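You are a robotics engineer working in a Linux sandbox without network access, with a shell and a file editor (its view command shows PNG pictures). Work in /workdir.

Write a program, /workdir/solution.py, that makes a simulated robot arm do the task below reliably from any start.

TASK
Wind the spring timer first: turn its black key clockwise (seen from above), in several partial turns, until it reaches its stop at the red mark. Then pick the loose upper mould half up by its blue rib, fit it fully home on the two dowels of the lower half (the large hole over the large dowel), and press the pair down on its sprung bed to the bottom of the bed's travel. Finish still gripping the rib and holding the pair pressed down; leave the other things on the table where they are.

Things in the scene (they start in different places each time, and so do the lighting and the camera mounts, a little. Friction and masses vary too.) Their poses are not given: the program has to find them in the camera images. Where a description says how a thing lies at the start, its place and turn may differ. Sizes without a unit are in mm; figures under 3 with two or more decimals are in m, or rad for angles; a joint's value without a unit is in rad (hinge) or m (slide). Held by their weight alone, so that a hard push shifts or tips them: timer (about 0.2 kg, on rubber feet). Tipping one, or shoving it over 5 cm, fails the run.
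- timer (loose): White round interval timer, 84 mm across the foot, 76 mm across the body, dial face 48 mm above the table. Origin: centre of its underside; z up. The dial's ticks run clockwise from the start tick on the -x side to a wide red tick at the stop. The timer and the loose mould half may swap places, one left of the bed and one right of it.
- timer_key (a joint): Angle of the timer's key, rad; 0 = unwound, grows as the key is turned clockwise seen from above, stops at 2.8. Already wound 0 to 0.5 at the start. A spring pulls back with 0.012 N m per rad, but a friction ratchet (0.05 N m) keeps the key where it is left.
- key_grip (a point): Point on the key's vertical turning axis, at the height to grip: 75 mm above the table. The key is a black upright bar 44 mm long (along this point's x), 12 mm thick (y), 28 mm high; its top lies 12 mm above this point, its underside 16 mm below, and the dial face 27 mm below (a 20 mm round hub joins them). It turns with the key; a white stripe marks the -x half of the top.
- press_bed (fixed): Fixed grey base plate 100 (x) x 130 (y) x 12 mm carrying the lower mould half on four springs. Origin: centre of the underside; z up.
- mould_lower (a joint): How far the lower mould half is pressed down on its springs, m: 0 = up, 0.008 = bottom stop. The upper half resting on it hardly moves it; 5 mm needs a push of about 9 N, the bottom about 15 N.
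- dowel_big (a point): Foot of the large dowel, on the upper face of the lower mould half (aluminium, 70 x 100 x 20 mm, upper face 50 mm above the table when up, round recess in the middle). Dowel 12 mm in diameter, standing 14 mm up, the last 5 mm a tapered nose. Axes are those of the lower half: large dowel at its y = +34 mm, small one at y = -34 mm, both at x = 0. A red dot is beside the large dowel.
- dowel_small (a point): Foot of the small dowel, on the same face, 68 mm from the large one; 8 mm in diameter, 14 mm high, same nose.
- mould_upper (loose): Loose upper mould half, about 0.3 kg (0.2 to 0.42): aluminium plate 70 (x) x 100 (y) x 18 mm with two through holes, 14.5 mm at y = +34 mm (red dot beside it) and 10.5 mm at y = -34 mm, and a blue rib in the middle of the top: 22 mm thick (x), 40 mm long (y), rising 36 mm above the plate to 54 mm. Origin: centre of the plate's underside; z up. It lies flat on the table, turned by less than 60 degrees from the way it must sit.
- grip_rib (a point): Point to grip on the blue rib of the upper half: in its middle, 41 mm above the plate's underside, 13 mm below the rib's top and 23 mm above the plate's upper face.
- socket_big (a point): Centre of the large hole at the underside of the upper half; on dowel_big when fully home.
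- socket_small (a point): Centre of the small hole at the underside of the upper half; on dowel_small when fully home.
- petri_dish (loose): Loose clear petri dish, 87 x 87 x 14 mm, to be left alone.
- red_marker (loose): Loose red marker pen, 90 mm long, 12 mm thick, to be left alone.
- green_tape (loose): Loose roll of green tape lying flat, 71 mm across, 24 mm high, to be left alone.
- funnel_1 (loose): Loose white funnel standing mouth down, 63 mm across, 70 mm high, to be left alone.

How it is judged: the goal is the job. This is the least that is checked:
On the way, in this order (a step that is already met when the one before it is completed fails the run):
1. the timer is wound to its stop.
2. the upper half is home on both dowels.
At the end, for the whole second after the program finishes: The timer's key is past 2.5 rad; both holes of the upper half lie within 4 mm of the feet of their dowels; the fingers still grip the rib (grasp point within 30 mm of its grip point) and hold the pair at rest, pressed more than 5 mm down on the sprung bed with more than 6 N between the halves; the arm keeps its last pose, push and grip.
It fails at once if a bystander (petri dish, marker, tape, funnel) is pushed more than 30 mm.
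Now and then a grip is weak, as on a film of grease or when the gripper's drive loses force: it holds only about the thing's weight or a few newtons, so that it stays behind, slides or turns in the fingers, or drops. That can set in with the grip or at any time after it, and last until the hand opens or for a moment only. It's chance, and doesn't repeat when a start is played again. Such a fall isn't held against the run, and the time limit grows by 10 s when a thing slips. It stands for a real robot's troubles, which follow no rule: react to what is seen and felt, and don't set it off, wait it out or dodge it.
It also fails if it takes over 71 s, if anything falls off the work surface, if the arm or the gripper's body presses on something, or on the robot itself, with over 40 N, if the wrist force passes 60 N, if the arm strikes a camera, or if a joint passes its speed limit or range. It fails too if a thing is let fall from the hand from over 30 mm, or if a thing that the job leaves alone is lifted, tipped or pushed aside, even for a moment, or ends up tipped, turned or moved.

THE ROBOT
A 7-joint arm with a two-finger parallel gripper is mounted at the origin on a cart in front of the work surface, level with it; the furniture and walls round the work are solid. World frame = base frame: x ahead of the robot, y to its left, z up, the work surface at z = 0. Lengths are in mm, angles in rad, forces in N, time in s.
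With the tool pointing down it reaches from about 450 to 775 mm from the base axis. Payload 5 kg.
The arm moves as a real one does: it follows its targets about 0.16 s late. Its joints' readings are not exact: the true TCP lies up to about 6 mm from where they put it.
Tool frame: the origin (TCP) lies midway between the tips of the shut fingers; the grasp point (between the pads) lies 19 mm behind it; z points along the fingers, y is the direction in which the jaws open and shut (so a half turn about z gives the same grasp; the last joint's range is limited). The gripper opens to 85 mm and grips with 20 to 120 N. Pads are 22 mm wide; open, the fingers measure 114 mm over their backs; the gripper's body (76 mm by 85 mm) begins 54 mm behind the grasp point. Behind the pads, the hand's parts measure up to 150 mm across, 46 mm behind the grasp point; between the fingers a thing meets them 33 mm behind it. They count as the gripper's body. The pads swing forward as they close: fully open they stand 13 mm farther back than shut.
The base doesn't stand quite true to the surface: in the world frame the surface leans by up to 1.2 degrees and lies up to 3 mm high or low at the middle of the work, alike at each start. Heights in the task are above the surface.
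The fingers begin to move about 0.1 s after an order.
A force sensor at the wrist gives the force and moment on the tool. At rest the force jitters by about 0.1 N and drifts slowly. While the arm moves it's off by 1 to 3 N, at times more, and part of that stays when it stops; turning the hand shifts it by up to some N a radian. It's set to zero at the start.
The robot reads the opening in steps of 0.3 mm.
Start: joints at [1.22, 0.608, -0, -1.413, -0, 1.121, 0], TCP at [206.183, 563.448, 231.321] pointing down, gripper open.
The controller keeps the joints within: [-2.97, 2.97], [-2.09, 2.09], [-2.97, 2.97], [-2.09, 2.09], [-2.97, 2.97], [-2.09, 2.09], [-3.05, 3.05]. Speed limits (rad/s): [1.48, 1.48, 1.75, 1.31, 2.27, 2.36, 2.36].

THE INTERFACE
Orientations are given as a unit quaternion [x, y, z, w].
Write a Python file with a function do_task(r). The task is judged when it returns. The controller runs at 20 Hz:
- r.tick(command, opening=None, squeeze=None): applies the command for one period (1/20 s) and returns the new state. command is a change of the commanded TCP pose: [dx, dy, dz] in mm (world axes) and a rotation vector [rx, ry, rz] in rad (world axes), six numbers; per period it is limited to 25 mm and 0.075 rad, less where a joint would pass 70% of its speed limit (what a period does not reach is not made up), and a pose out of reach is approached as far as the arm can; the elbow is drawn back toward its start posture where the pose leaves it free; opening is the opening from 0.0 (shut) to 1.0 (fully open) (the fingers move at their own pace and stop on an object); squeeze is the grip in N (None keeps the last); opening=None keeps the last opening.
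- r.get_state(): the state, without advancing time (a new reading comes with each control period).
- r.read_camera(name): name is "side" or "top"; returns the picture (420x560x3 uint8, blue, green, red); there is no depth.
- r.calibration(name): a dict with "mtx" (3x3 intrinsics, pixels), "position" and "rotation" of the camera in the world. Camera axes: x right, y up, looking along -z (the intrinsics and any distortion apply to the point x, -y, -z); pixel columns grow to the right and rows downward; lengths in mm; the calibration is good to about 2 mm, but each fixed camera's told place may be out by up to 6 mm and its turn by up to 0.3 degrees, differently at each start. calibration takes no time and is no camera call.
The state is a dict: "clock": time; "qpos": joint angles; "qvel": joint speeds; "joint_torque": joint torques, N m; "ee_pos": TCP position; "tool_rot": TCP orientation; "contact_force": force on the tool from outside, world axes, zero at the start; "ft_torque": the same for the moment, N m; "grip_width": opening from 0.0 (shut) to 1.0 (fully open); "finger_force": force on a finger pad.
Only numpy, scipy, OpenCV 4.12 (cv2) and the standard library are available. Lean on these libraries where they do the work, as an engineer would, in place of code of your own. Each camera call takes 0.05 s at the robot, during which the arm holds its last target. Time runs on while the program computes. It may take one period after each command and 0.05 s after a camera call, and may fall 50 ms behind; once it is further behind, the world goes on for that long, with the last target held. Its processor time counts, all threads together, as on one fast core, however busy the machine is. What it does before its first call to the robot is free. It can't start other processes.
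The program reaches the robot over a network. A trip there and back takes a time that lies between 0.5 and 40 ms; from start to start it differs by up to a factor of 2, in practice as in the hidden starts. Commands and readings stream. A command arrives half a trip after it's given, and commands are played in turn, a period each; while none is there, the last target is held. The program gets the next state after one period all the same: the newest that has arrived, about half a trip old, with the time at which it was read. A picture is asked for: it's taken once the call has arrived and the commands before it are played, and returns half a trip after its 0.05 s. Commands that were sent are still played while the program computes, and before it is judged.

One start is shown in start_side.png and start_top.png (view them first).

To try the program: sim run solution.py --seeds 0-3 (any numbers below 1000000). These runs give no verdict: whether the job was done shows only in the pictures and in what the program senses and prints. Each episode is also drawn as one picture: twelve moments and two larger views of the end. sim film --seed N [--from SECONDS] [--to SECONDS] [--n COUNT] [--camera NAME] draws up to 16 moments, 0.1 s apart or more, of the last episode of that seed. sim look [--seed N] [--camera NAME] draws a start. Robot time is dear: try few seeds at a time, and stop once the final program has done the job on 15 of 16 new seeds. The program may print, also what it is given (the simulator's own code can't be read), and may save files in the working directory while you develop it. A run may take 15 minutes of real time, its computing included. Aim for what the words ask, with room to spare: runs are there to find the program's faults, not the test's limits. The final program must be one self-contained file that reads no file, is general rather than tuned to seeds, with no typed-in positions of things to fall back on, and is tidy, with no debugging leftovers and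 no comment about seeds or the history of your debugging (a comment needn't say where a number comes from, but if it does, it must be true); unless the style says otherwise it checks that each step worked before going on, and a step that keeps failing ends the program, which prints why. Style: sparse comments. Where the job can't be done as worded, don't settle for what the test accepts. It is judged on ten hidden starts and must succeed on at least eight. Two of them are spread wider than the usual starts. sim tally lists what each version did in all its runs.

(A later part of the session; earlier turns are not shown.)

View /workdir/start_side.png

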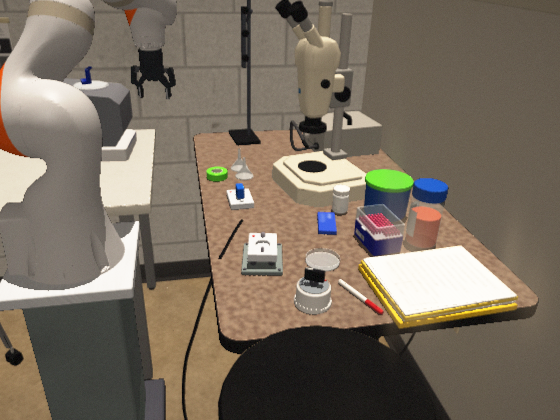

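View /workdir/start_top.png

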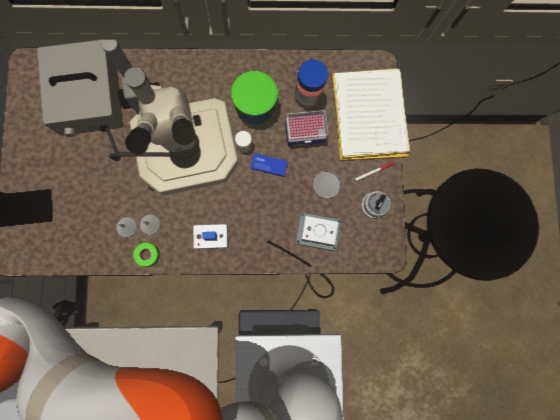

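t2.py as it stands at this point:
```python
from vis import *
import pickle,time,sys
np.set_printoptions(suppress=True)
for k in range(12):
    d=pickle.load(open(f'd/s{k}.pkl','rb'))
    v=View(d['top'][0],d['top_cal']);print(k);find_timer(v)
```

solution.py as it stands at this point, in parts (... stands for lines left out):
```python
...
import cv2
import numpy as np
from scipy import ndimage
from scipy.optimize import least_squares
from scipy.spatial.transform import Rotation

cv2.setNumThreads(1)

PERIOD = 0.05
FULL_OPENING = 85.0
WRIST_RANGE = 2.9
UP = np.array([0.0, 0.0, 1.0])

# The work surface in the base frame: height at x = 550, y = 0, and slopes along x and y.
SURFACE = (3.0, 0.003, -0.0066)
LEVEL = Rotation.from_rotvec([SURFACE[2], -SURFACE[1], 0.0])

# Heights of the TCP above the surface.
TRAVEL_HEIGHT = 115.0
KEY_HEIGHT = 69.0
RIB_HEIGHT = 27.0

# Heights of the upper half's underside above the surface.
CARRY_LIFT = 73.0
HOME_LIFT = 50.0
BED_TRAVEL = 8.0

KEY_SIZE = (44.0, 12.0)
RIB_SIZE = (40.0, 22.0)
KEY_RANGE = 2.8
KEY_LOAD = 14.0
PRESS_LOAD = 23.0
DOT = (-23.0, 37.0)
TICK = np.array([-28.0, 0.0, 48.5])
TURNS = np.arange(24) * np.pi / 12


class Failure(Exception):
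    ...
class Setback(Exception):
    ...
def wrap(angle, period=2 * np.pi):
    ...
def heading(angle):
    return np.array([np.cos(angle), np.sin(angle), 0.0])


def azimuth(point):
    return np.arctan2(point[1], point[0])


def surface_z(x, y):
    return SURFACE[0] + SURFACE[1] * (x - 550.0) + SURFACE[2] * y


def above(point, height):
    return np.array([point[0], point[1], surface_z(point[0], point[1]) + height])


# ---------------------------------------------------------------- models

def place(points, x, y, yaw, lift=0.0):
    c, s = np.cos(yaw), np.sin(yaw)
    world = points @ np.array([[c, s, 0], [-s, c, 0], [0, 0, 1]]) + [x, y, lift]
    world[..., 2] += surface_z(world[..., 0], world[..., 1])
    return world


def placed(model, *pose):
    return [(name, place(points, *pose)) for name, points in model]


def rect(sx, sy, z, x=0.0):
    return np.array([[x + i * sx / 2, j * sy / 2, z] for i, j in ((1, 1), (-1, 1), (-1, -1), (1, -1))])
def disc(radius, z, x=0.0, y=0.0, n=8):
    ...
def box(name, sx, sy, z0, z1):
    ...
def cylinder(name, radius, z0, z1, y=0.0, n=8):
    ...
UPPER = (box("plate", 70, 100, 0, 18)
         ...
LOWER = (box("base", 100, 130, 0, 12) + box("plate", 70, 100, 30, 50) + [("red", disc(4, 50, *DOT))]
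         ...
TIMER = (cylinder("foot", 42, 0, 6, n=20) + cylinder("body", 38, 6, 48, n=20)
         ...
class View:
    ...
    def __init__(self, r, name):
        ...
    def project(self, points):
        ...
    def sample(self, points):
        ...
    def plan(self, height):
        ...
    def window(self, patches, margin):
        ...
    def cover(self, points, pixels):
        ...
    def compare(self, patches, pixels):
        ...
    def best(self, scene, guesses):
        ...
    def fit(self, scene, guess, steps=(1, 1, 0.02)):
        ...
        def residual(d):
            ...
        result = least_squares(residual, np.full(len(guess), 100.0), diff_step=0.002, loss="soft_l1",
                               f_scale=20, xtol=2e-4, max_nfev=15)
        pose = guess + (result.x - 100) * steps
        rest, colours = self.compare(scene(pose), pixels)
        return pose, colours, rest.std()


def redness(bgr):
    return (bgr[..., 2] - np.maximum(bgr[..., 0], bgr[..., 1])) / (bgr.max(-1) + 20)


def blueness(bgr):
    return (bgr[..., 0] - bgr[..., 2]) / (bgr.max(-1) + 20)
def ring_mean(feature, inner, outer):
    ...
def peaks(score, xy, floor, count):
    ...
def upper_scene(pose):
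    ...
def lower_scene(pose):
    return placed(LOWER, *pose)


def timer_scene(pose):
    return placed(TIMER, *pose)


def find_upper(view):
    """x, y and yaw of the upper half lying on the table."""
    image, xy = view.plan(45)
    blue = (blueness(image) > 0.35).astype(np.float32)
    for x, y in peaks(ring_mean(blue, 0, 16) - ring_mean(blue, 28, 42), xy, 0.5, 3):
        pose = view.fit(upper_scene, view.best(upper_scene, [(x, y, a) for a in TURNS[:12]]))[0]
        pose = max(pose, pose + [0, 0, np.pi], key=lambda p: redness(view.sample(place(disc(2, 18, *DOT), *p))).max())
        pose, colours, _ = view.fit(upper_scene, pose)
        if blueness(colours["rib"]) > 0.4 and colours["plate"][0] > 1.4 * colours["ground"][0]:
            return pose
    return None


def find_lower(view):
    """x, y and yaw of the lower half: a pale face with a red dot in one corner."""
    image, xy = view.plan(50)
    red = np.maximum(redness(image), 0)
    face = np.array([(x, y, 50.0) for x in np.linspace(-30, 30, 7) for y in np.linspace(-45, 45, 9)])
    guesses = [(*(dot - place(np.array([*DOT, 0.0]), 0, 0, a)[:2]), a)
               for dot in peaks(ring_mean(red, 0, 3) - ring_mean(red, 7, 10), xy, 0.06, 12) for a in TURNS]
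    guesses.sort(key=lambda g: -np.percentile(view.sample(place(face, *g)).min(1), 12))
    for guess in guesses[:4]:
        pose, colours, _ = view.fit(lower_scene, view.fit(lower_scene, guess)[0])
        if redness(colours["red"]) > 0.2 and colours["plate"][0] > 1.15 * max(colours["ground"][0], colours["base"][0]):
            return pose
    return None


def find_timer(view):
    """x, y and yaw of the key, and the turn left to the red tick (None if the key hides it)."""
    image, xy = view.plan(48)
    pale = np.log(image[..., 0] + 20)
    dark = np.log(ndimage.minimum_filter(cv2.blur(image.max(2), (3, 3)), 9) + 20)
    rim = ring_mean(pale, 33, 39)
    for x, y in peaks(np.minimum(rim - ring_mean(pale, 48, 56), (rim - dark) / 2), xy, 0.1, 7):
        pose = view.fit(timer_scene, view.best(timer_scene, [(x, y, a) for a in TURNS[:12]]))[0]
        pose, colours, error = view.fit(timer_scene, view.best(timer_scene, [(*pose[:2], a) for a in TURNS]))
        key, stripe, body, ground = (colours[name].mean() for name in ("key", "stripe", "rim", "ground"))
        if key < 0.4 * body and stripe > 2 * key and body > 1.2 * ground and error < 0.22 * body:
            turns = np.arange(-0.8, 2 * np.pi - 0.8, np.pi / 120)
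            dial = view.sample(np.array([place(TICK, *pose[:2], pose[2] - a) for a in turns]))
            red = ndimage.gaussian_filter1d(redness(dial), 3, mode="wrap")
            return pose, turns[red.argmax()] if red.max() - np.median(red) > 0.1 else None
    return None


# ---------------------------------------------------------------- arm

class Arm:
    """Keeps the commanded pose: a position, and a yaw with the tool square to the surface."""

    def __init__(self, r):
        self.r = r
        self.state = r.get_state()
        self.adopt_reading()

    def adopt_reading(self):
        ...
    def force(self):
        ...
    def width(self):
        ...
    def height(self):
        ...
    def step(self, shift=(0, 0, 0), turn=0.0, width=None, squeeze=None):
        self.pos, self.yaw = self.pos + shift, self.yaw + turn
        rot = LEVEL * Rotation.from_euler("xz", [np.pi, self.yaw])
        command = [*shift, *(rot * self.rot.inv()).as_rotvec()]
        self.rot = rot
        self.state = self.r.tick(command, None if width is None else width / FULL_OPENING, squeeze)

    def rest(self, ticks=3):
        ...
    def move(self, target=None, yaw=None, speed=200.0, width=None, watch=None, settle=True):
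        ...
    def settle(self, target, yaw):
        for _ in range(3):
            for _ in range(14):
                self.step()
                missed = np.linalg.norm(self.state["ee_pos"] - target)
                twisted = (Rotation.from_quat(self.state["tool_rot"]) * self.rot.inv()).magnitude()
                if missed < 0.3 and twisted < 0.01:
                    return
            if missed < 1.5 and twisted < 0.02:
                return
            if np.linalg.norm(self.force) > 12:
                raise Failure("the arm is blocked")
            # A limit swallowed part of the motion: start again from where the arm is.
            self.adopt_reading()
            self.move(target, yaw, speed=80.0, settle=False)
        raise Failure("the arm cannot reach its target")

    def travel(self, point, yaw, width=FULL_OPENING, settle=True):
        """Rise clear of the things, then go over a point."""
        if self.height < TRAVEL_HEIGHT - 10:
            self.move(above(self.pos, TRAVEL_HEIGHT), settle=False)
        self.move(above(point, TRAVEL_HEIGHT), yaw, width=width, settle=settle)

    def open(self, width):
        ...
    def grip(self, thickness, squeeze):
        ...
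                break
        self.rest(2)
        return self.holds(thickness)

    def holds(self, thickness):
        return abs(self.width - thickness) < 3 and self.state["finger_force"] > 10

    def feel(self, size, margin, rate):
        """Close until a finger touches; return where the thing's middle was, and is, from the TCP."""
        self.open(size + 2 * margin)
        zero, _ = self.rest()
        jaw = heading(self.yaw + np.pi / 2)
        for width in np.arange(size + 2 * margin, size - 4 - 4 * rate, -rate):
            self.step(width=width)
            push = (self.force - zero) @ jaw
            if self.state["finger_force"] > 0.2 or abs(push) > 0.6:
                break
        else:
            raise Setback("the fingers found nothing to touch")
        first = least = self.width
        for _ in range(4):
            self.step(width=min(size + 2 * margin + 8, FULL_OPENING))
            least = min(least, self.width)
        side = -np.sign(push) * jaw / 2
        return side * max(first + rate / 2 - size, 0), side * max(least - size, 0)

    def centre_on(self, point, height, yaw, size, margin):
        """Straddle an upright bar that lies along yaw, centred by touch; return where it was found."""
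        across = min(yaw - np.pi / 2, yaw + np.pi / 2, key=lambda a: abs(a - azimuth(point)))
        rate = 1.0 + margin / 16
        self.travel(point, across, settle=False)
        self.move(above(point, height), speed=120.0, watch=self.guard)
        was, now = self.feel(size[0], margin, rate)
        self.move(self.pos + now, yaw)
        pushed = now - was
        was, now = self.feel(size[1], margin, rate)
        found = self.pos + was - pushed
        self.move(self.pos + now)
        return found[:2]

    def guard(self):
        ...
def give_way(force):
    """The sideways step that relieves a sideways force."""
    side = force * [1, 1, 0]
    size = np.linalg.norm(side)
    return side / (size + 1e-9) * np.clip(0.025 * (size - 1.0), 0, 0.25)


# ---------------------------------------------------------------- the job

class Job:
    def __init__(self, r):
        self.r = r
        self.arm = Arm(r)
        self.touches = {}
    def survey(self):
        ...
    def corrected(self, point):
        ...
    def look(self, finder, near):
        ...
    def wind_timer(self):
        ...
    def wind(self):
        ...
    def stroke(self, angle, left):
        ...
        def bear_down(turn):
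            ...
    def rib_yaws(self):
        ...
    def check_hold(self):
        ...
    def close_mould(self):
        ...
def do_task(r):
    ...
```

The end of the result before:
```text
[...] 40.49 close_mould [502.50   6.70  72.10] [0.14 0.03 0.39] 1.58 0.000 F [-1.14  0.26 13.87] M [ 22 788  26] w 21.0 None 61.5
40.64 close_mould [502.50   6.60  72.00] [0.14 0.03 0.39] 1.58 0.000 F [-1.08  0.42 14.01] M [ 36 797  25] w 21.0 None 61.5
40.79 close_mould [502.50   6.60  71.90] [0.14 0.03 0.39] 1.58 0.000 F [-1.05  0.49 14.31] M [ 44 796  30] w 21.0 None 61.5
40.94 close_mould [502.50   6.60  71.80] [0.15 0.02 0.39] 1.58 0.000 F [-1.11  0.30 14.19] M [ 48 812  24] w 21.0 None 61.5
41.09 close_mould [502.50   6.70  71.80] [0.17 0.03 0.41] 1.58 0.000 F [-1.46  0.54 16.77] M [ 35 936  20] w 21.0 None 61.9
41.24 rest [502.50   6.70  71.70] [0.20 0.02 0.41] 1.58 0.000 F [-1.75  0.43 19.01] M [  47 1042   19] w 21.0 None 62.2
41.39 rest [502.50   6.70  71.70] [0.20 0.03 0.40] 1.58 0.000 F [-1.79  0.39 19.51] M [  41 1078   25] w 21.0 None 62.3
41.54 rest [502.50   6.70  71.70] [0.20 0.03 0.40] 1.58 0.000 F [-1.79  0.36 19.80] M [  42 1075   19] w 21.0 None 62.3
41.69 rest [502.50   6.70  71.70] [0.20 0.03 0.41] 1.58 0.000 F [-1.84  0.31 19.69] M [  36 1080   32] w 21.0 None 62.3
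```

```bash
cd /workdir; cat > sv.py <<'E'
import pickle,sys,numpy as np,cv2
from solution import *
class Fake:
    def __init__(s,p): s.p=p
    def calibration(s,n): return s.p[3]
    def read_camera(s,n): return s.p[2]
def V(p): return View(Fake(p),p[0])
if __name__=='__main__':
  rows=[]
  for n in sys.argv[1:]:
    P=[p for p in pickle.load(open(f'logs/{n}.pkl','rb'))[1] if p[0]=='side'][1:5];row=[]
    for p in P:
        c=V(p).project(p[1]['ee_pos']-[0,0,10]).astype(int);row.append(cv2.resize(p[2][c[1]-37:c[1]+37,c[0]-37:c[0]+37],None,fx=6,fy=6,interpolation=2))
    rows.append(np.hstack(row))
  cv2.imwrite('S.png',np.vstack(rows))
E
python3 sv.py 1193 5824 3888
```

View /workdir/S.png

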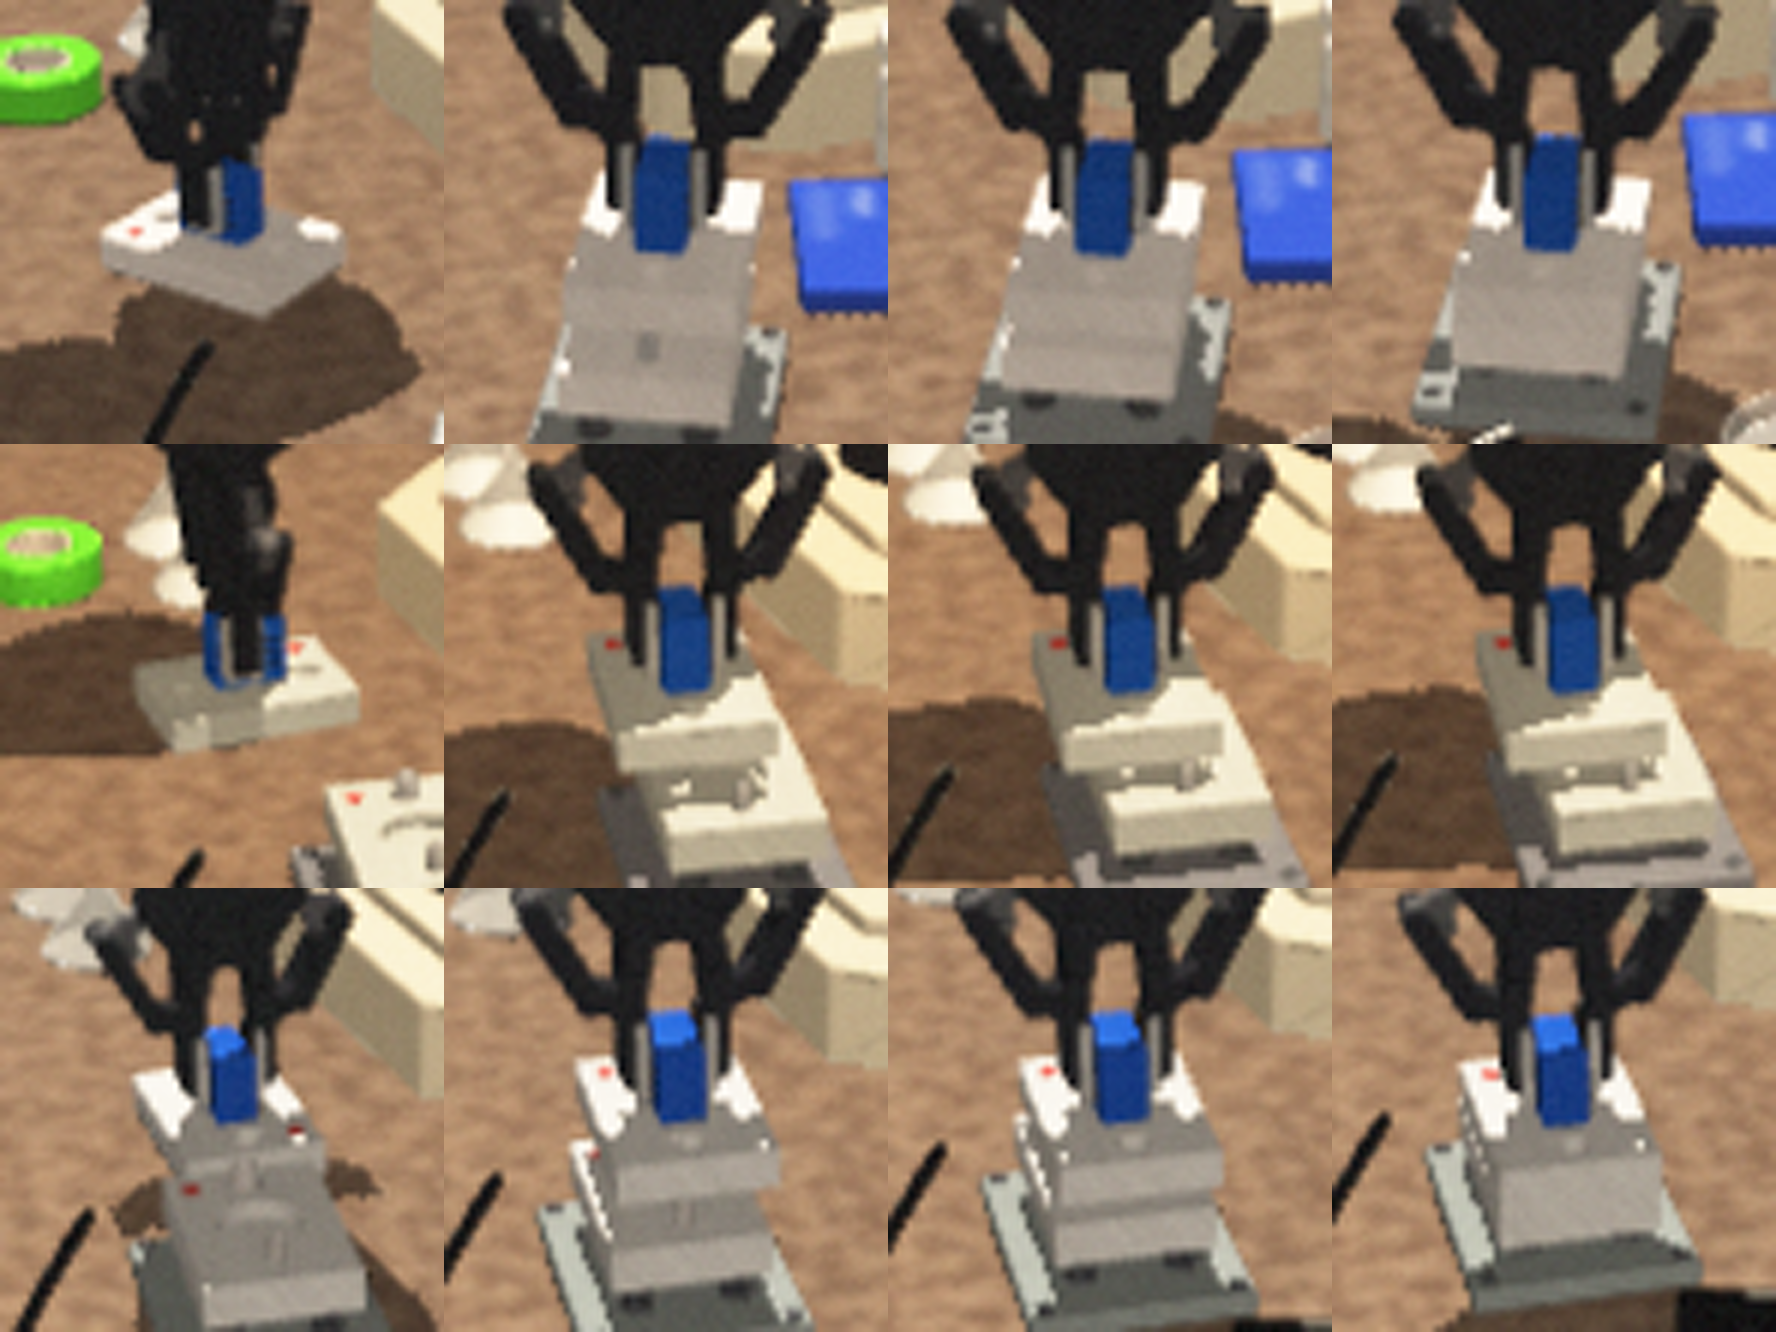

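```bash
cd /workdir; python3 - <<'E'
s=open('solution.py').read()
def rep(a,b,c=1):
    global s
    assert a in s,a
    s=s.replace(a,b)
def cut(a,b,new):
    global s
    i=s.index(a);j=s.index(b,i) if b else len(s)
    s=s[:i]+new+s[j:]
rep("RIB_HEIGHT = 27.0","RIB_HEIGHT = 26.0");rep("CARRY_LIFT = 73.0","CARRY_LIFT = 88.0\nDOWEL_LIFT = 64.0");rep("KEY_LOAD = 14.0","KEY_LOAD = 17.0");rep("PRESS_LOAD = 23.0","PRESS_LOAD = 25.0")
cut("def place(","def placed(",'''def place(points, x, y, yaw, lift=0.0, lean_x=0.0, lean_y=0.0):
    c, s = np.cos(yaw), np.sin(yaw)
    world = points @ np.array([[c, s, 0], [-s, c, 0], [0, 0, 1]])
    if lean_x or lean_y:
        world = Rotation.from_rotvec([lean_x, lean_y, 0]).apply(world)
    world = world + [x, y, lift]
    world[..., 2] += surface_z(world[..., 0], world[..., 1])
    return world


''')
cut("    def best(","def redness(",'''
def best(views, scene, guesses, backdrop=()):
    windows = [view.window([patch for guess in guesses for patch in scene(guess)], 2) for view in views]
    return min(guesses, key=lambda guess: sum(np.abs(view.compare([*backdrop, *scene(guess)], pixels)[0]).sum()
                                              for view, pixels in zip(views, windows)))


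def fit(views, scene, guess, backdrop=()):
    """Refine a pose; return it with the colours and the remaining error in the first view."""
    guess = np.array(guess, float)
    steps = np.array([1, 1, 0.02, 1, 0.02, 0.02])[:len(guess)]
    windows = [view.window(scene(guess), 3) for view in views]

    def residual(d):
        patches = [*backdrop, *scene(guess + (d - 100) * steps)]
        return np.concatenate([view.compare(patches, pixels)[0].ravel() for view, pixels in zip(views, windows)])

    # diff_step is relative: centring the unknowns on 100 makes it a fifth of each step.
    result = least_squares(residual, np.full(len(guess), 100.0), diff_step=0.002, loss="soft_l1",
                           f_scale=20, xtol=2e-4, max_nfev=15)
    pose = guess + (result.x - 100) * steps
    rest, colours = views[0].compare([*backdrop, *scene(pose)], windows[0])
    return pose, colours, rest.std()


''')
cut("def find_upper(","def find_lower(",'''def rib_spots(view):
    image, xy = view.plan(45)
    blue = (blueness(image) > 0.35).astype(np.float32)
    return peaks(ring_mean(blue, 0, 16) - ring_mean(blue, 28, 42), xy, 0.5, 3)


def fit_upper(views, guesses, backdrop=()):
    pose = fit(views, upper_scene, best(views, upper_scene, guesses, backdrop), backdrop)[0]
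    flipped = pose + np.pi * (np.arange(len(pose)) == 2)
    pose = max(pose, flipped, key=lambda p: redness(views[0].sample(place(disc(2, 18, *DOT), *p))).max())
    pose, colours, _ = fit(views, upper_scene, pose, backdrop)
    plate = np.median(views[0].sample(place(np.r_[rect(56, 86, 18), rect(56, 30, 18)], *pose))[:, 0])
    table = np.median(views[0].plan(0)[0][..., 0])
    return pose if blueness(colours["rib"]) > 0.4 and plate > 1.3 * table else None


def find_upper(view):
    """x, y and yaw of the upper half lying flat on the table."""
    for x, y in rib_spots(view):
        pose = fit_upper([view], [(x, y, a) for a in TURNS[:12]])
        if pose is not None:
            return pose
    return None


def find_fallen_upper(top, side, lower):
    """x, y, yaw, lift and lean of the upper half, which may lie on the bed or against it."""
    for spot in rib_spots(top):
        sight = (top.position - above(spot, 45))[:2] / (top.position[2] - 45)
        guesses = [(*(spot + lift * sight), a, lift, 0, 0) for lift in (0, 15, 30, 50, 64) for a in TURNS[:12]]
        pose = fit_upper([top, side], guesses, lower_scene(lower))
        if pose is not None:
            return pose
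    return None


def find_lift(view, x, y, yaw):
    """Height of the held half's underside over x, y, from the blue rib's foot; None if it is not there."""
    ahead = place(np.zeros(3), x, y, 0)
    towards = Rotation.from_euler("z", -yaw).apply(view.position - ahead)
    end = [(u, 20 * np.sign(towards[1]), 18.0) for u in np.linspace(-6, 6, 7)]
    flank = [(11 * np.sign(towards[0]), v, 18.0) for v in (-17, -16, -15, 15, 16, 17)]
    foot = place(np.array(end if abs(towards[1]) > 0.5 * abs(towards[0]) else flank), x, y, yaw)
    lifts = np.arange(20, 120, 0.5)
    blue = np.clip(blueness(view.sample(foot + lifts[:, None, None] * UP)), 0, 0.5).mean(1)
    rise = ndimage.gaussian_filter1d(blue, 4, order=1)
    at = rise.argmax()
    return lifts[at] if blue[at:at + 30].mean() > 0.3 and rise[at] > 0.015 else None


''')
rep("view.fit(lower_scene, view.fit(lower_scene, guess)[0])","fit([view], lower_scene, fit([view], lower_scene, guess)[0])")
rep("view.fit(timer_scene, view.best(timer_scene,","fit([view], timer_scene, best([view], timer_scene,")
rep('''        self.state = r.get_state()
''','''        self.state = r.get_state()
        self.lean = np.zeros(3)
''')
rep("rot = LEVEL * Rot","rot = Rotation.from_rotvec(self.lean) * LEVEL * Rot")
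rep('"""Keeps the commanded pose: a position, and a yaw with the tool square to the surface."""','"""Keeps the commanded pose: a position, a yaw, and a lean away from the surface\'s normal."""')
rep('''    def travel(''','''    def tip(self, lean):
        for self.lean in np.linspace(self.lean, lean, int(np.linalg.norm(lean - self.lean) / 0.025) + 2)[1:]:
            self.step()

    def travel(''')
rep('''settle=False)
        self.move(above(point, TRAVEL''','''settle=False)
        if self.lean.any():
            self.tip(np.zeros(3))
        self.move(above(point, TRAVEL''')
cut("    def feel(","    def centre_on(",'''    def feel(self, size, margin, rate):
        """Close until a finger touches; return where the thing's middle was, and is, from the TCP."""
        self.open(size + 2 * margin)
        zero, _ = self.rest()
        jaw = heading(self.yaw + np.pi / 2)
        # A nudge can fall between two force readings, but the arm's slight give still shows it.
        along = [self.state["ee_pos"] @ jaw] * 3
        for width in np.arange(size + 2 * margin, size - 4 - 4 * rate, -rate):
            self.step(width=width)
            along.append(self.state["ee_pos"] @ jaw)
            push = (self.force - zero) @ jaw
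            if self.state["finger_force"] > 0.02 or abs(push) > 0.6 or abs(along[-1] - along[-4]) > 0.022:
                break
        else:
            raise Setback("the fingers found nothing to touch")
        widths = [self.width]
        for _ in range(4):
            self.step(width=min(size + 2 * margin + 8, FULL_OPENING))
            along.append(self.state["ee_pos"] @ jaw)
            widths.append(self.width)
        side = np.sign(np.mean(along[-5:-2]) - along[-8]) * jaw / 2
        return side * max(widths[0] + 0.6 * rate - size, 0), side * max(min(widths) - size, 0)

''')
rep("rate = 1.0 + margin / 16","rate = 1.0 + margin / 18")
cut("# ---------------------------------------------------------------- the job",None,'''def sideways(force):
    return np.hypot(force[0], force[1])


# ---------------------------------------------------------------- the job

class Job:
    def __init__(self, r):
        self.r = r
        self.arm = Arm(r)
        self.touches = {}
        self.side_shift = np.zeros(3)

    def view(self, name):
        view = View(self.r, name)
        if name == "side":
            view.position = view.position + self.side_shift
        return view

    def survey(self):
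        for _ in range(3):
            top = self.view("top")
            found = {"timer": find_timer(top), "upper half": find_upper(top), "lower half": find_lower(top)}
            missing = [name for name, pose in found.items() if pose is None]
            if not missing:
                break
        else:
            raise Failure("cannot see the " + " or the ".join(missing))
        (self.key, self.to_wind), self.upper, self.lower = found.values()
        # Shift the side camera so that both cameras agree on where the lower half is.
        side = [self.view("side")]
        pose = best(side, lower_scene, [self.lower + [i, j, 0] for i in (-10, 0, 10) for j in range(-24, 25, 8)])
        pose = fit(side, lower_scene, fit(side, lower_scene, pose)[0])[0]
        self.side_shift = above(self.lower, 0) - above(pose, 0)

    def corrected(self, point):
        """The arm's coordinates of a point seen from above, from the places touched so far."""
        seen, felt = (np.array([complex(*pair[i]) for pair in self.touches.values()]) for i in (0, 1))
        at, error = complex(*point[:2]), felt - seen
        if len(seen):
            spread = seen - seen.mean()
            slope = np.vdot(spread, error) / (np.vdot(spread, spread) + 100.0 ** 2)
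            at += error.mean() + slope * (at - seen.mean())
        return np.array([at.real, at.imag])

    def look(self, finder, near):
        """Swing the arm out of the cameras' way and search the pictures."""
        arm = self.arm
        side = 1 if near[1] < 100 else -1
        for bearing in (0.8 * side, -0.8 * side):
            arm.travel(470 * heading(bearing), bearing + np.clip(arm.yaw - azimuth(arm.pos), -2, 2))
            found = finder()
            if found is not None:
                return found
        return None

    def wind_timer(self):
        arm = self.arm

        def see_timer():
            return find_timer(self.view("top"))

        # Draw the arm in and down first: tall equipment stands at the back of the table.
        arm.move(above(470 * heading(0.8), TRAVEL_HEIGHT + 25), settle=False)
        for _ in range(3):
            stopped = False
            try:
                stopped = self.wind()
            except Setback as why:
                print("Winding:", why)
            arm.open(60)
            arm.travel(self.corrected(self.upper), crosswise(self.rib_yaws()[0], self.upper))
            found = see_timer() or self.look(see_timer, self.key)
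            if found is None:
                raise Failure("cannot see the timer any more")
            self.key, self.to_wind = found
            print("DBG timer", found)
            if stopped if self.to_wind is None else self.to_wind < (0.2 if stopped else 0.08):
                return
            print("Winding: the key is short of the red mark")
        raise Failure("the timer's key does not reach the red mark")

    def wind(self):
        """Wind in partial turns, letting go after each; True if the stop is felt."""
        arm = self.arm
        left = KEY_RANGE - 0.25 if self.to_wind is None else self.to_wind
        bearing = azimuth(self.key)
        yaw = bearing + 1.3 + wrap(self.key[2] - bearing - 1.3, np.pi)
        found = arm.centre_on(self.corrected(self.key), KEY_HEIGHT, yaw, KEY_SIZE, 10 if self.touches else 18)
        self.touches.setdefault("timer", (self.key[:2], found))
        print("DBG timer offset", found - self.key[:2], "left", left)
        for _ in range(7):
            angle = left + 0.5 if left < 1.05 else left / np.ceil(left / 1.05)
            if arm.yaw - angle < bearing - WRIST_RANGE:
                arm.open(70)
                arm.move(yaw=arm.yaw + np.pi)
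            start = arm.yaw
            try:
                if self.stroke(angle, left):
                    return True
            except Setback as why:
                print("Winding:", why)
            left -= start - arm.yaw
            if left < -0.45:
                break
            arm.open(28)
            arm.move(above(arm.pos, KEY_HEIGHT))
        return False

    def stroke(self, angle, left):
        """One partial turn, bearing down so that the timer's feet hold; True if the stop is felt."""
        arm = self.arm
        zero, no_torque = arm.rest()
        if not arm.grip(KEY_SIZE[1], 55):
            raise Setback("no firm grip on the key")
        top = arm.pos[2]

        def bear_down(turn):
            force = arm.force - zero
            arm.step(give_way(force) + UP * np.clip(0.003 * (force[2] - KEY_LOAD), -0.06, 0.1), turn)
            if top - arm.pos[2] > 1.5 or not arm.holds(KEY_SIZE[1]):
                raise Setback("the fingers slip on the key")

        while arm.force[2] - zero[2] < 0.6 * KEY_LOAD:
            bear_down(0.0)
        turned, torques = 0.0, []
        while turned < angle:
            turn = min(0.012 * (len(torques) + 1), np.clip(0.2 * (left - turned - 0.05), 0.018, 0.05),
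                       0.01 + 0.3 * (angle - turned))
            bear_down(-turn)
            turned += turn
            torques.append(arm.state["ft_torque"][2] - no_torque)
            running = np.median(torques[6:]) if len(torques) > 12 else 0.11
            if left - turned < 0.4 and len(torques) > 1 and min(torques[-2:]) > running + 0.04:
                print("DBG stop", np.array([left - turned, running, *torques[-4:]]))
                arm.step(turn=2 * turn, width=28)
                return True
        for _ in range(3):
            bear_down(0.0)
        return False

    def rib_yaws(self):
        """The tool's yaws for picking and for fitting that strain the wrist least."""
        turn = wrap(self.lower[2] - self.upper[2])
        first = wrap(self.upper[2] + np.pi / 2, np.pi)
        options = [(first + k * np.pi, first + k * np.pi + turn) for k in (-1, 0, 1)]
        return min(options, key=lambda o: max(abs(o[0] - azimuth(self.upper)), abs(o[1] - azimuth(self.lower))))

    def close_mould(self):
        arm = self.arm
        for _ in range(4):
            try:
                self.pick()
                self.carry()
                self.seat()
                self.press()
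                return
            except Setback as why:
                print("Mould:", why)
            near = arm.pos
            arm.rest(4)
            arm.open(60)
            arm.move(above(arm.pos, max(arm.height, TRAVEL_HEIGHT) + 25 * (arm.height > 60)), settle=False)
            self.upper = self.look(lambda: find_fallen_upper(self.view("top"), self.view("side"), self.lower), near)
            print("DBG refound", self.upper)
            if self.upper is None or np.hypot(*self.upper[4:]) > 0.75:
                raise Failure("the upper half does not lie with its rib up")
        raise Failure("the mould could not be closed in four tries")

    def pick(self):
        arm = self.arm
        yaw, self.fit_yaw = self.rib_yaws()
        self.on_table = len(self.upper) == 3 or self.upper[3] < 6 and np.hypot(*self.upper[4:]) < 0.1
        if self.on_table:
            found = arm.centre_on(self.corrected(self.upper), RIB_HEIGHT, yaw, RIB_SIZE, 10)
            self.touches["upper half"] = (self.upper[:2], found)
            print("DBG rib offset", found - self.upper[:2], self.upper, self.lower, self.side_shift)
        else:
            # It would not stay put under a touch, so go by the pictures and come in along its own axis.
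            start, end = place(np.outer([RIB_HEIGHT + 45, RIB_HEIGHT], UP), *self.corrected(self.upper), *self.upper[2:])
            arm.move(above(start, TRAVEL_HEIGHT + 25), yaw, width=50, settle=False)
            arm.tip(np.array([*self.upper[4:], 0.0]))
            arm.move(start)
            arm.move(end, speed=50.0, watch=arm.guard)
        self.picked_at = arm.pos
        if not arm.grip(RIB_SIZE[1], 60):
            raise Setback("no firm grip on the rib")

    def check_hold(self):
        if self.arm.width < RIB_SIZE[1] - 4:
            raise Setback("the rib has slipped out of the fingers")

    def seen_lift(self):
        """Height of the held half's underside as the side camera shows it."""
        x, y, _ = self.arm.state["ee_pos"]
        seen = 2 * np.array([x, y]) - self.corrected([x, y])
        lift = find_lift(self.view("side"), *seen, self.lower[2] + self.arm.yaw - self.fit_yaw)
        print("DBG lift", lift, "arm", round(self.arm.height - RIB_HEIGHT, 1))
        self.check_hold()
        return self.arm.height - RIB_HEIGHT if lift is None else lift

    def sag(self):
        """How far the rib has slid down in the fingers."""
        return self.arm.height - RIB_HEIGHT - self.seen_lift()

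    def carry(self):
        arm = self.arm
        height = RIB_HEIGHT + CARRY_LIFT
        arm.move(above(arm.pos, height), speed=140.0, watch=self.check_hold, settle=False)
        arm.tip(np.zeros(3))
        arm.move(yaw=self.fit_yaw, watch=self.check_hold)
        if self.on_table and (self.sag() > 6 or not arm.holds(RIB_SIZE[1])):
            self.put_down()
            raise Setback("the rib slides in the fingers")
        arm.move(above(self.corrected(self.lower), height), watch=self.check_hold)

    def put_down(self):
        """Return the half to the place on the table that it came from."""
        arm = self.arm
        sag = max(self.sag(), 0)
        arm.move(above(arm.pos, RIB_HEIGHT + CARRY_LIFT), watch=self.check_hold, settle=False)
        arm.move(above(self.picked_at, RIB_HEIGHT + CARRY_LIFT), watch=self.check_hold, settle=False)
        arm.move(yaw=self.rib_yaws()[0], watch=self.check_hold, settle=False)
        arm.move(above(arm.pos, RIB_HEIGHT + 32), watch=self.check_hold)
        arm.move(above(arm.pos, RIB_HEIGHT + min(sag + 5, 32)), speed=40.0, watch=arm.guard)
        zero, _ = arm.rest()
        while arm.force[2] - zero[2] < 2 and arm.height > RIB_HEIGHT - 1:
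            arm.step(-0.2 * UP)
        arm.step(0.6 * UP, width=60)

    def seat(self):
        """Lower the half on to the dowels, giving way to their noses."""
        arm = self.arm
        arm.move(above(arm.pos, min(arm.height, RIB_HEIGHT + DOWEL_LIFT + 5 + max(self.sag(), 0))), watch=self.check_hold)
        self.zero, _ = arm.rest()
        centre = arm.pos
        # A spiral of 3 mm pitch out to 7 mm, in steps of 0.45 mm.
        angles = np.sqrt(np.arange(1, 115) * 0.45 * 4 * np.pi / 3)
        spiral = (centre + 3 * a / (2 * np.pi) * heading(a) for a in angles)
        for _ in range(5):
            self.lower_until(8.0)
            print("DBG contact", arm.pos - centre, arm.force - self.zero)
            if self.seen_lift() < HOME_LIFT + 3.5:
                return
            if not self.search(spiral):
                break
        if self.on_table:
            self.put_down()
        raise Setback("the holes do not find the dowels")

    def lower_until(self, load):
        arm = self.arm
        peak=0
        for _ in range(140):
            force = arm.force - self.zero
            peak=max(peak,sideways(force))
            if force[2] > load - 0.7 and sideways(force) < 3 or arm.height < RIB_HEIGHT + HOME_LIFT - 18:
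                print("DBG peak side",round(peak,1))
                return
            arm.step(give_way(force) - UP * np.interp(force[2], [1, load, 2 * load], [0.6, 0.06, -0.2]))
            self.check_hold()

    def search(self, spiral):
        """Slide over the dowels' tops under a light load; True when they catch in the holes."""
        arm = self.arm
        for point in spiral:
            while sideways(point - arm.pos) > 0.01:
                force = arm.force - self.zero
                way = (point - arm.pos) * [1, 1, 0]
                arm.step(way * min(1, 0.5 / sideways(way)) + UP * np.clip(0.04 * (force[2] - 5), -0.2, 0.2))
                self.check_hold()
                if sideways(force) > 7 or force[2] < 2:
                    return True
        return False

    def press(self):
        arm = self.arm
        for _ in range(3):
            steady = 0
            for _ in range(160):
                force = arm.force - self.zero
                rate = np.interp(force[2], [10, 14, 18, PRESS_LOAD, 45], [0.3, 0.1, 0.05, 0, -0.1])
                arm.step(give_way(force) - rate * UP)
                steady = steady + 1 if abs(force[2] - PRESS_LOAD) < 3 else 0
                if steady == 6 or arm.height < RIB_HEIGHT + HOME_LIFT - BED_TRAVEL - 14:
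                    break
            lift = self.seen_lift()
            load = (arm.rest()[0] - self.zero)[2]
            print("DBG bottom", arm.pos[:2]-self.corrected(self.lower), arm.force - self.zero, arm.state["finger_force"])
            pressed = load > PRESS_LOAD - 5 and lift < HOME_LIFT - BED_TRAVEL + 5
            if pressed and arm.holds(RIB_SIZE[1]) and abs(arm.height - RIB_HEIGHT - lift) < 6:
                return
            print("Mould: gripping the rib afresh")
            arm.move(arm.pos + BED_TRAVEL * UP, speed=30.0)
            arm.open(45)
            if self.seen_lift() > HOME_LIFT + 5:
                raise Setback("the upper half is not home")
            arm.move(above(arm.pos, RIB_HEIGHT + HOME_LIFT), speed=50.0)
            if not arm.grip(RIB_SIZE[1], 60):
                raise Setback("no firm grip on the rib")
        raise Failure("the pair cannot be held pressed down")


def do_task(r):
    job = Job(r)
    try:
        job.survey()
        job.wind_timer()
        job.close_mould()
    except Failure as why:
        print("Stopped:", why)
    else:
        print("Done: the timer is wound and the mould is held pressed down.")
''')
rep("min(yaw - np.pi / 2, yaw + np.pi / 2, key=lambda a: abs(a - azimuth(point)))","crosswise(yaw, point)")
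rep("        across = crosswise(yaw, point)\n","");rep("self.travel(point, across,","self.travel(point, crosswise(yaw, point),")
rep('''def surface_z(''','''def crosswise(yaw, point):
    """A quarter turn from yaw, towards the middle of the wrist's range over the point."""
    return yaw - np.copysign(np.pi / 2, yaw - azimuth(point))


def surface_z(''')
open('solution.py','w').write(s)
E
cat > t3.py <<'E'
from sv import *
import time
np.set_printoptions(suppress=True,precision=2,linewidth=200)
for k in range(12):
    d=pickle.load(open(f'd/s{k}.pkl','rb'))
    top=V(('top',0,d['top'][0],d['top_cal']));side=V(('side',0,d['side'][0],d['side_cal']))
    u,l,t=find_upper(top),find_lower(top),find_timer(top)
    pose = best([side], lower_scene, [l + [i, j, 0] for i in (-10, 0, 10) for j in range(-24, 25, 8)])
    pose = fit([side], lower_scene, fit([side], lower_scene, pose)[0])[0]
    side.position=side.position+above(l,0)-above(pose,0);t0=time.process_time()
    print(k,u,l,t,find_fallen_upper(top,side,l),round(time.process_time()-t0,2))
for n in (1193,5824,3888):
    P=pickle.load(open(f'logs/{n}.pkl','rb'))[1];l=find_lower(V(P[0]));side=[V(P[1])]
    pose = best(side, lower_scene, [l + [i, j, 0] for i in (-10, 0, 10) for j in range(-24, 25, 8)])
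    pose = fit(side, lower_scene, fit(side, lower_scene, pose)[0])[0]
    print([(find_lift(V(p),*pose),round(p[1]['ee_pos'][2]-surface_z(*l[:2])-27,1)) for p in P[-3:]])
E
OMP_NUM_THREADS=1 python3 t3.py
```

```text
0 [462.62 204.43   0.77] [554.24 -62.76   5.9 ] (array([ 472.27, -251.54,    0.17]), np.float64(2.8128315516282676)) [462.74 205.13   0.77   1.47   0.05  -0.01] 0.19
1 [494.95 259.32   4.89] [524.2   37.79  -0.01] (array([ 493.5 , -203.07,    5.98]), np.float64(2.393952531149628)) [494.95 259.62   4.89  -0.73   0.01   0.01] 0.19
2 [519.89 180.72   3.25] [505.51   6.88   0.01] (array([ 530.72, -198.5 ,    5.44]), np.float64(2.420132469929542)) [519.93 180.95   3.25   2.01   0.01  -0.03] 0.2
3 [447.95 231.78   1.71] [537.06  25.12  -0.05] (array([ 409.38, -262.01,    5.38]), np.float64(2.5248522250492025)) [448.28 232.31   1.71  -0.83   0.02   0.01] 0.17
4 [ 422.72 -187.41    5.75] [529.75  51.95   0.26] (array([528.19, 205.72,   4.83]), np.float64(2.2892327760299676)) [ 422.91 -187.      5.75   -0.68    0.02    0.01] 0.2
5 [376.28 239.13   0.02] [ 730.42 -272.11    1.06] (array([ 482.96, -132.2 ,    5.58]), np.float64(2.446312408709457)) [376.47 238.98   0.02   2.72   0.01  -0.01] 0.23
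6 [ 536.88 -276.14    2.39] [ 741.91 -303.91    0.81] (array([506.25, 228.12,   5.3 ]), np.float64(2.2630528372500525)) [ 532.77 -269.32    2.39   26.38    0.02    0.02] 0.25
7 [473.05 178.56   2.94] [538.5   28.17   0.1 ] (array([ 517.52, -248.03,    0.22]), np.float64(2.655751918948777)) [473.12 178.86   2.94   0.72   0.02  -0.  ] 0.18
8 [ 401.77 -226.66    5.77] [527.86 -24.49   6.09] (array([447.71, 140.66,   5.77]), np.float64(2.681931857728692)) [ 401.88 -225.8     5.77    2.77    0.01    0.01] 0.21
9 [ 545.94 -137.02    2.27] [553.73  36.55   0.21] (array([440.31, 296.47,   0.07]), np.float64(2.393952531149628)) [ 546.27 -136.73    2.27    0.08    0.02    0.01] 0.22
10 [415.2  329.33   0.18] [525.74  18.83   5.81] (array([ 410.35, -251.76,    0.02]), np.float64(2.5248522250492025)) [414.98 329.3    0.18   1.54   0.01  -0.  ] 0.21
11 [ 501.42 -242.13    5.38] [498.11 -63.44   6.03] (array([511.69, 203.25,   5.41]), np.float64(2.6033920413889478)) [ 502.02 -242.05    5.39   -0.87    0.02    0.01] 0.22
[(np.float64(74.5), np.float64(72.9)), (np.float64(59.5), np.float64(57.4)), (np.float64(44.0), np.float64(41.9))]
[(None, np.float64(72.8)), (None, np.float64(61.0)), (None, np.float64(55.2))]
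[(np.float64(75.0), np.float64(72.9)), (np.float64(60.0), np.float64(58.4)), (np.float64(44.0), np.float64(41.9))]
```

```bash
cd /workdir; python3 - <<'E'
s=open('solution.py').read()
def cut(a,b,new):
    global s
    i=s.index(a);j=s.index(b,i) if b else len(s)
    s=s[:i]+new+s[j:]
cut("def find_lower(","def find_timer(",'''def find_lower(view):
    """x, y and yaw of the lower half: a pale face with a red dot in one corner, on a darker base."""
    image, xy = view.plan(50)
    red = np.maximum(redness(image), 0)
    face = np.array([(x, y, 50.0) for x in np.linspace(-30, 30, 7) for y in np.linspace(-45, 45, 9)])
    border = 1.5 * face[(abs(face[:, 0]) == 30) | (abs(face[:, 1]) == 45)] - 25 * UP

    def standing_out(pose):
        inside, outside = (view.sample(place(points, *pose)).min(1) for points in (face, border))
        return np.percentile(inside, 12) - np.percentile(outside, 80)

    dots = peaks(ring_mean(red, 0, 3) - ring_mean(red, 7, 10), xy, 0.06, 16)
    guesses = [max(((*(dot - place(np.array([*DOT, 0.0]), 0, 0, a)[:2]), a) for a in TURNS), key=standing_out)
               for dot in dots]
    for guess in sorted(guesses, key=standing_out, reverse=True)[:4]:
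        pose, colours, error = fit([view], lower_scene, fit([view], lower_scene, guess)[0])
        plate, base, dowel = (colours[name].mean() for name in ("plate", "base", "dowel"))
        if DEBUG: print("   ", pose, round(standing_out(guess)), np.array([redness(colours["red"]), base/plate, dowel/plate, error/plate]))
        if redness(colours["red"]) > 0.2 and max(base, dowel) < 0.88 * plate and error < 0.13 * plate:
            return pose
    return None


''')
cut("    blue = np.clip(blueness(view.sample(foot","\n\n\ndef find_lower",'''    seen = view.sample(foot + lifts[:, None, None] * UP).mean(1)
    blue = blueness(seen) > 0.3
    edges = [i for i in range(10, len(lifts) - 30) if blue[i + 8:i + 30].all() and not blue[i - 10]]
    rise = ndimage.gaussian_filter1d(seen[:, 0] - seen[:, 2], 4, order=1)
    return lifts[max(edges, key=lambda i: rise[i])] if edges else None''')
s=s.replace("lifts = np.arange(20, 120, 0.5)","lifts = np.arange(20, 130, 0.5)").replace("PERIOD = 0.05","DEBUG = False\nPERIOD = 0.05")
open('solution.py','w').write(s)
E
sed -i 's/^import time/import time,solution;solution.DEBUG=True/' t3.py; OMP_NUM_THREADS=1 python3 t3.py
```

```text
    [554.24 -62.76   5.9 ] 64 [0.46 0.63 0.57 0.05]
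0 [462.62 204.43   0.77] [554.24 -62.76   5.9 ] (array([ 472.27, -251.54,    0.17]), np.float64(2.8128315516282676)) [462.74 205.13   0.77   1.47   0.05  -0.01] 0.19
    [524.2   37.79  -0.01] 84 [0.62 0.54 0.56 0.06]
1 [494.95 259.32   4.89] [524.2   37.79  -0.01] (array([ 493.5 , -203.07,    5.98]), np.float64(2.393952531149628)) [494.95 259.62   4.89  -0.73   0.01   0.01] 0.2
    [505.51   6.88   0.01] 65 [0.45 0.62 0.57 0.09]
2 [519.89 180.72   3.25] [505.51   6.88   0.01] (array([ 530.72, -198.5 ,    5.44]), np.float64(2.420132469929542)) [519.93 180.95   3.25   2.01   0.01  -0.03] 0.2
    [537.06  25.12  -0.05] 71 [0.49 0.66 0.56 0.05]
3 [447.95 231.78   1.71] [537.06  25.12  -0.05] (array([ 409.38, -262.01,    5.38]), np.float64(2.5248522250492025)) [448.28 232.31   1.71  -0.83   0.02   0.01] 0.18
    [529.75  51.95   0.26] 84 [0.42 0.62 0.57 0.05]
4 [ 422.72 -187.41    5.75] [529.75  51.95   0.26] (array([528.19, 205.72,   4.83]), np.float64(2.2892327760299676)) [ 422.91 -187.      5.75   -0.68    0.02    0.01] 0.21
    [491.76   8.31   6.07] 41 [0.5  0.77 0.61 0.05]
5 [376.28 239.13   0.02] [491.76   8.31   6.07] (array([ 482.96, -132.2 ,    5.58]), np.float64(2.446312408709457)) [375.92 239.38   0.02   1.45   0.02  -0.01] 0.19
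    [ 449.97 -130.77    6.04] 69 [0.46 0.67 0.58 0.06]
6 [ 536.88 -276.14    2.39] [ 449.97 -130.77    6.04] (array([506.25, 228.12,   5.3 ]), np.float64(2.2630528372500525)) [ 536.47 -275.73    2.39   -0.22    0.02    0.01] 0.19
    [538.5   28.17   0.1 ] 38 [0.52 0.62 0.49 0.05]
7 [473.05 178.56   2.94] [538.5   28.17   0.1 ] (array([ 517.52, -248.03,    0.22]), np.float64(2.655751918948777)) [473.12 178.86   2.94   0.72   0.02  -0.  ] 0.19
    [527.86 -24.49   6.09] 67 [0.39 0.64 0.63 0.05]
8 [ 401.77 -226.66    5.77] [527.86 -24.49   6.09] (array([447.71, 140.66,   5.77]), np.float64(2.681931857728692)) [ 401.88 -225.8     5.77    2.77    0.01    0.01] 0.21
    [553.73  36.55   0.21] 128 [0.46 0.57 0.55 0.08]
9 [ 545.94 -137.02    2.27] [553.73  36.55   0.21] (array([440.31, 296.47,   0.07]), np.float64(2.393952531149628)) [ 546.27 -136.73    2.27    0.08    0.02    0.01] 0.22
    [525.74  18.83   5.81] 81 [0.45 0.56 0.59 0.04]
10 [415.2  329.33   0.18] [525.74  18.83   5.81] (array([ 410.35, -251.76,    0.02]), np.float64(2.5248522250492025)) [414.98 329.3    0.18   1.54   0.01  -0.  ] 0.21
    [498.11 -63.44   6.03] 78 [0.47 0.53 0.66 0.09]
11 [ 501.42 -242.13    5.38] [498.11 -63.44   6.03] (array([511.69, 203.25,   5.41]), np.float64(2.6033920413889478)) [ 502.02 -242.05    5.39   -0.87    0.02    0.01] 0.2
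    [554.24 -62.76   5.9 ] 64 [0.46 0.63 0.57 0.05]
[(np.float64(74.5), np.float64(72.9)), (np.float64(59.5), np.float64(57.4)), (np.float64(44.0), np.float64(41.9))]
    [524.2   37.79  -0.01] 84 [0.62 0.54 0.56 0.06]
[(None, np.float64(72.8)), (None, np.float64(61.0)), (None, np.float64(55.2))]
    [505.51   6.88   0.01] 65 [0.45 0.62 0.57 0.09]
[(np.float64(75.0), np.float64(72.9)), (np.float64(60.5), np.float64(58.4)), (np.float64(44.5), np.float64(41.9))]
```

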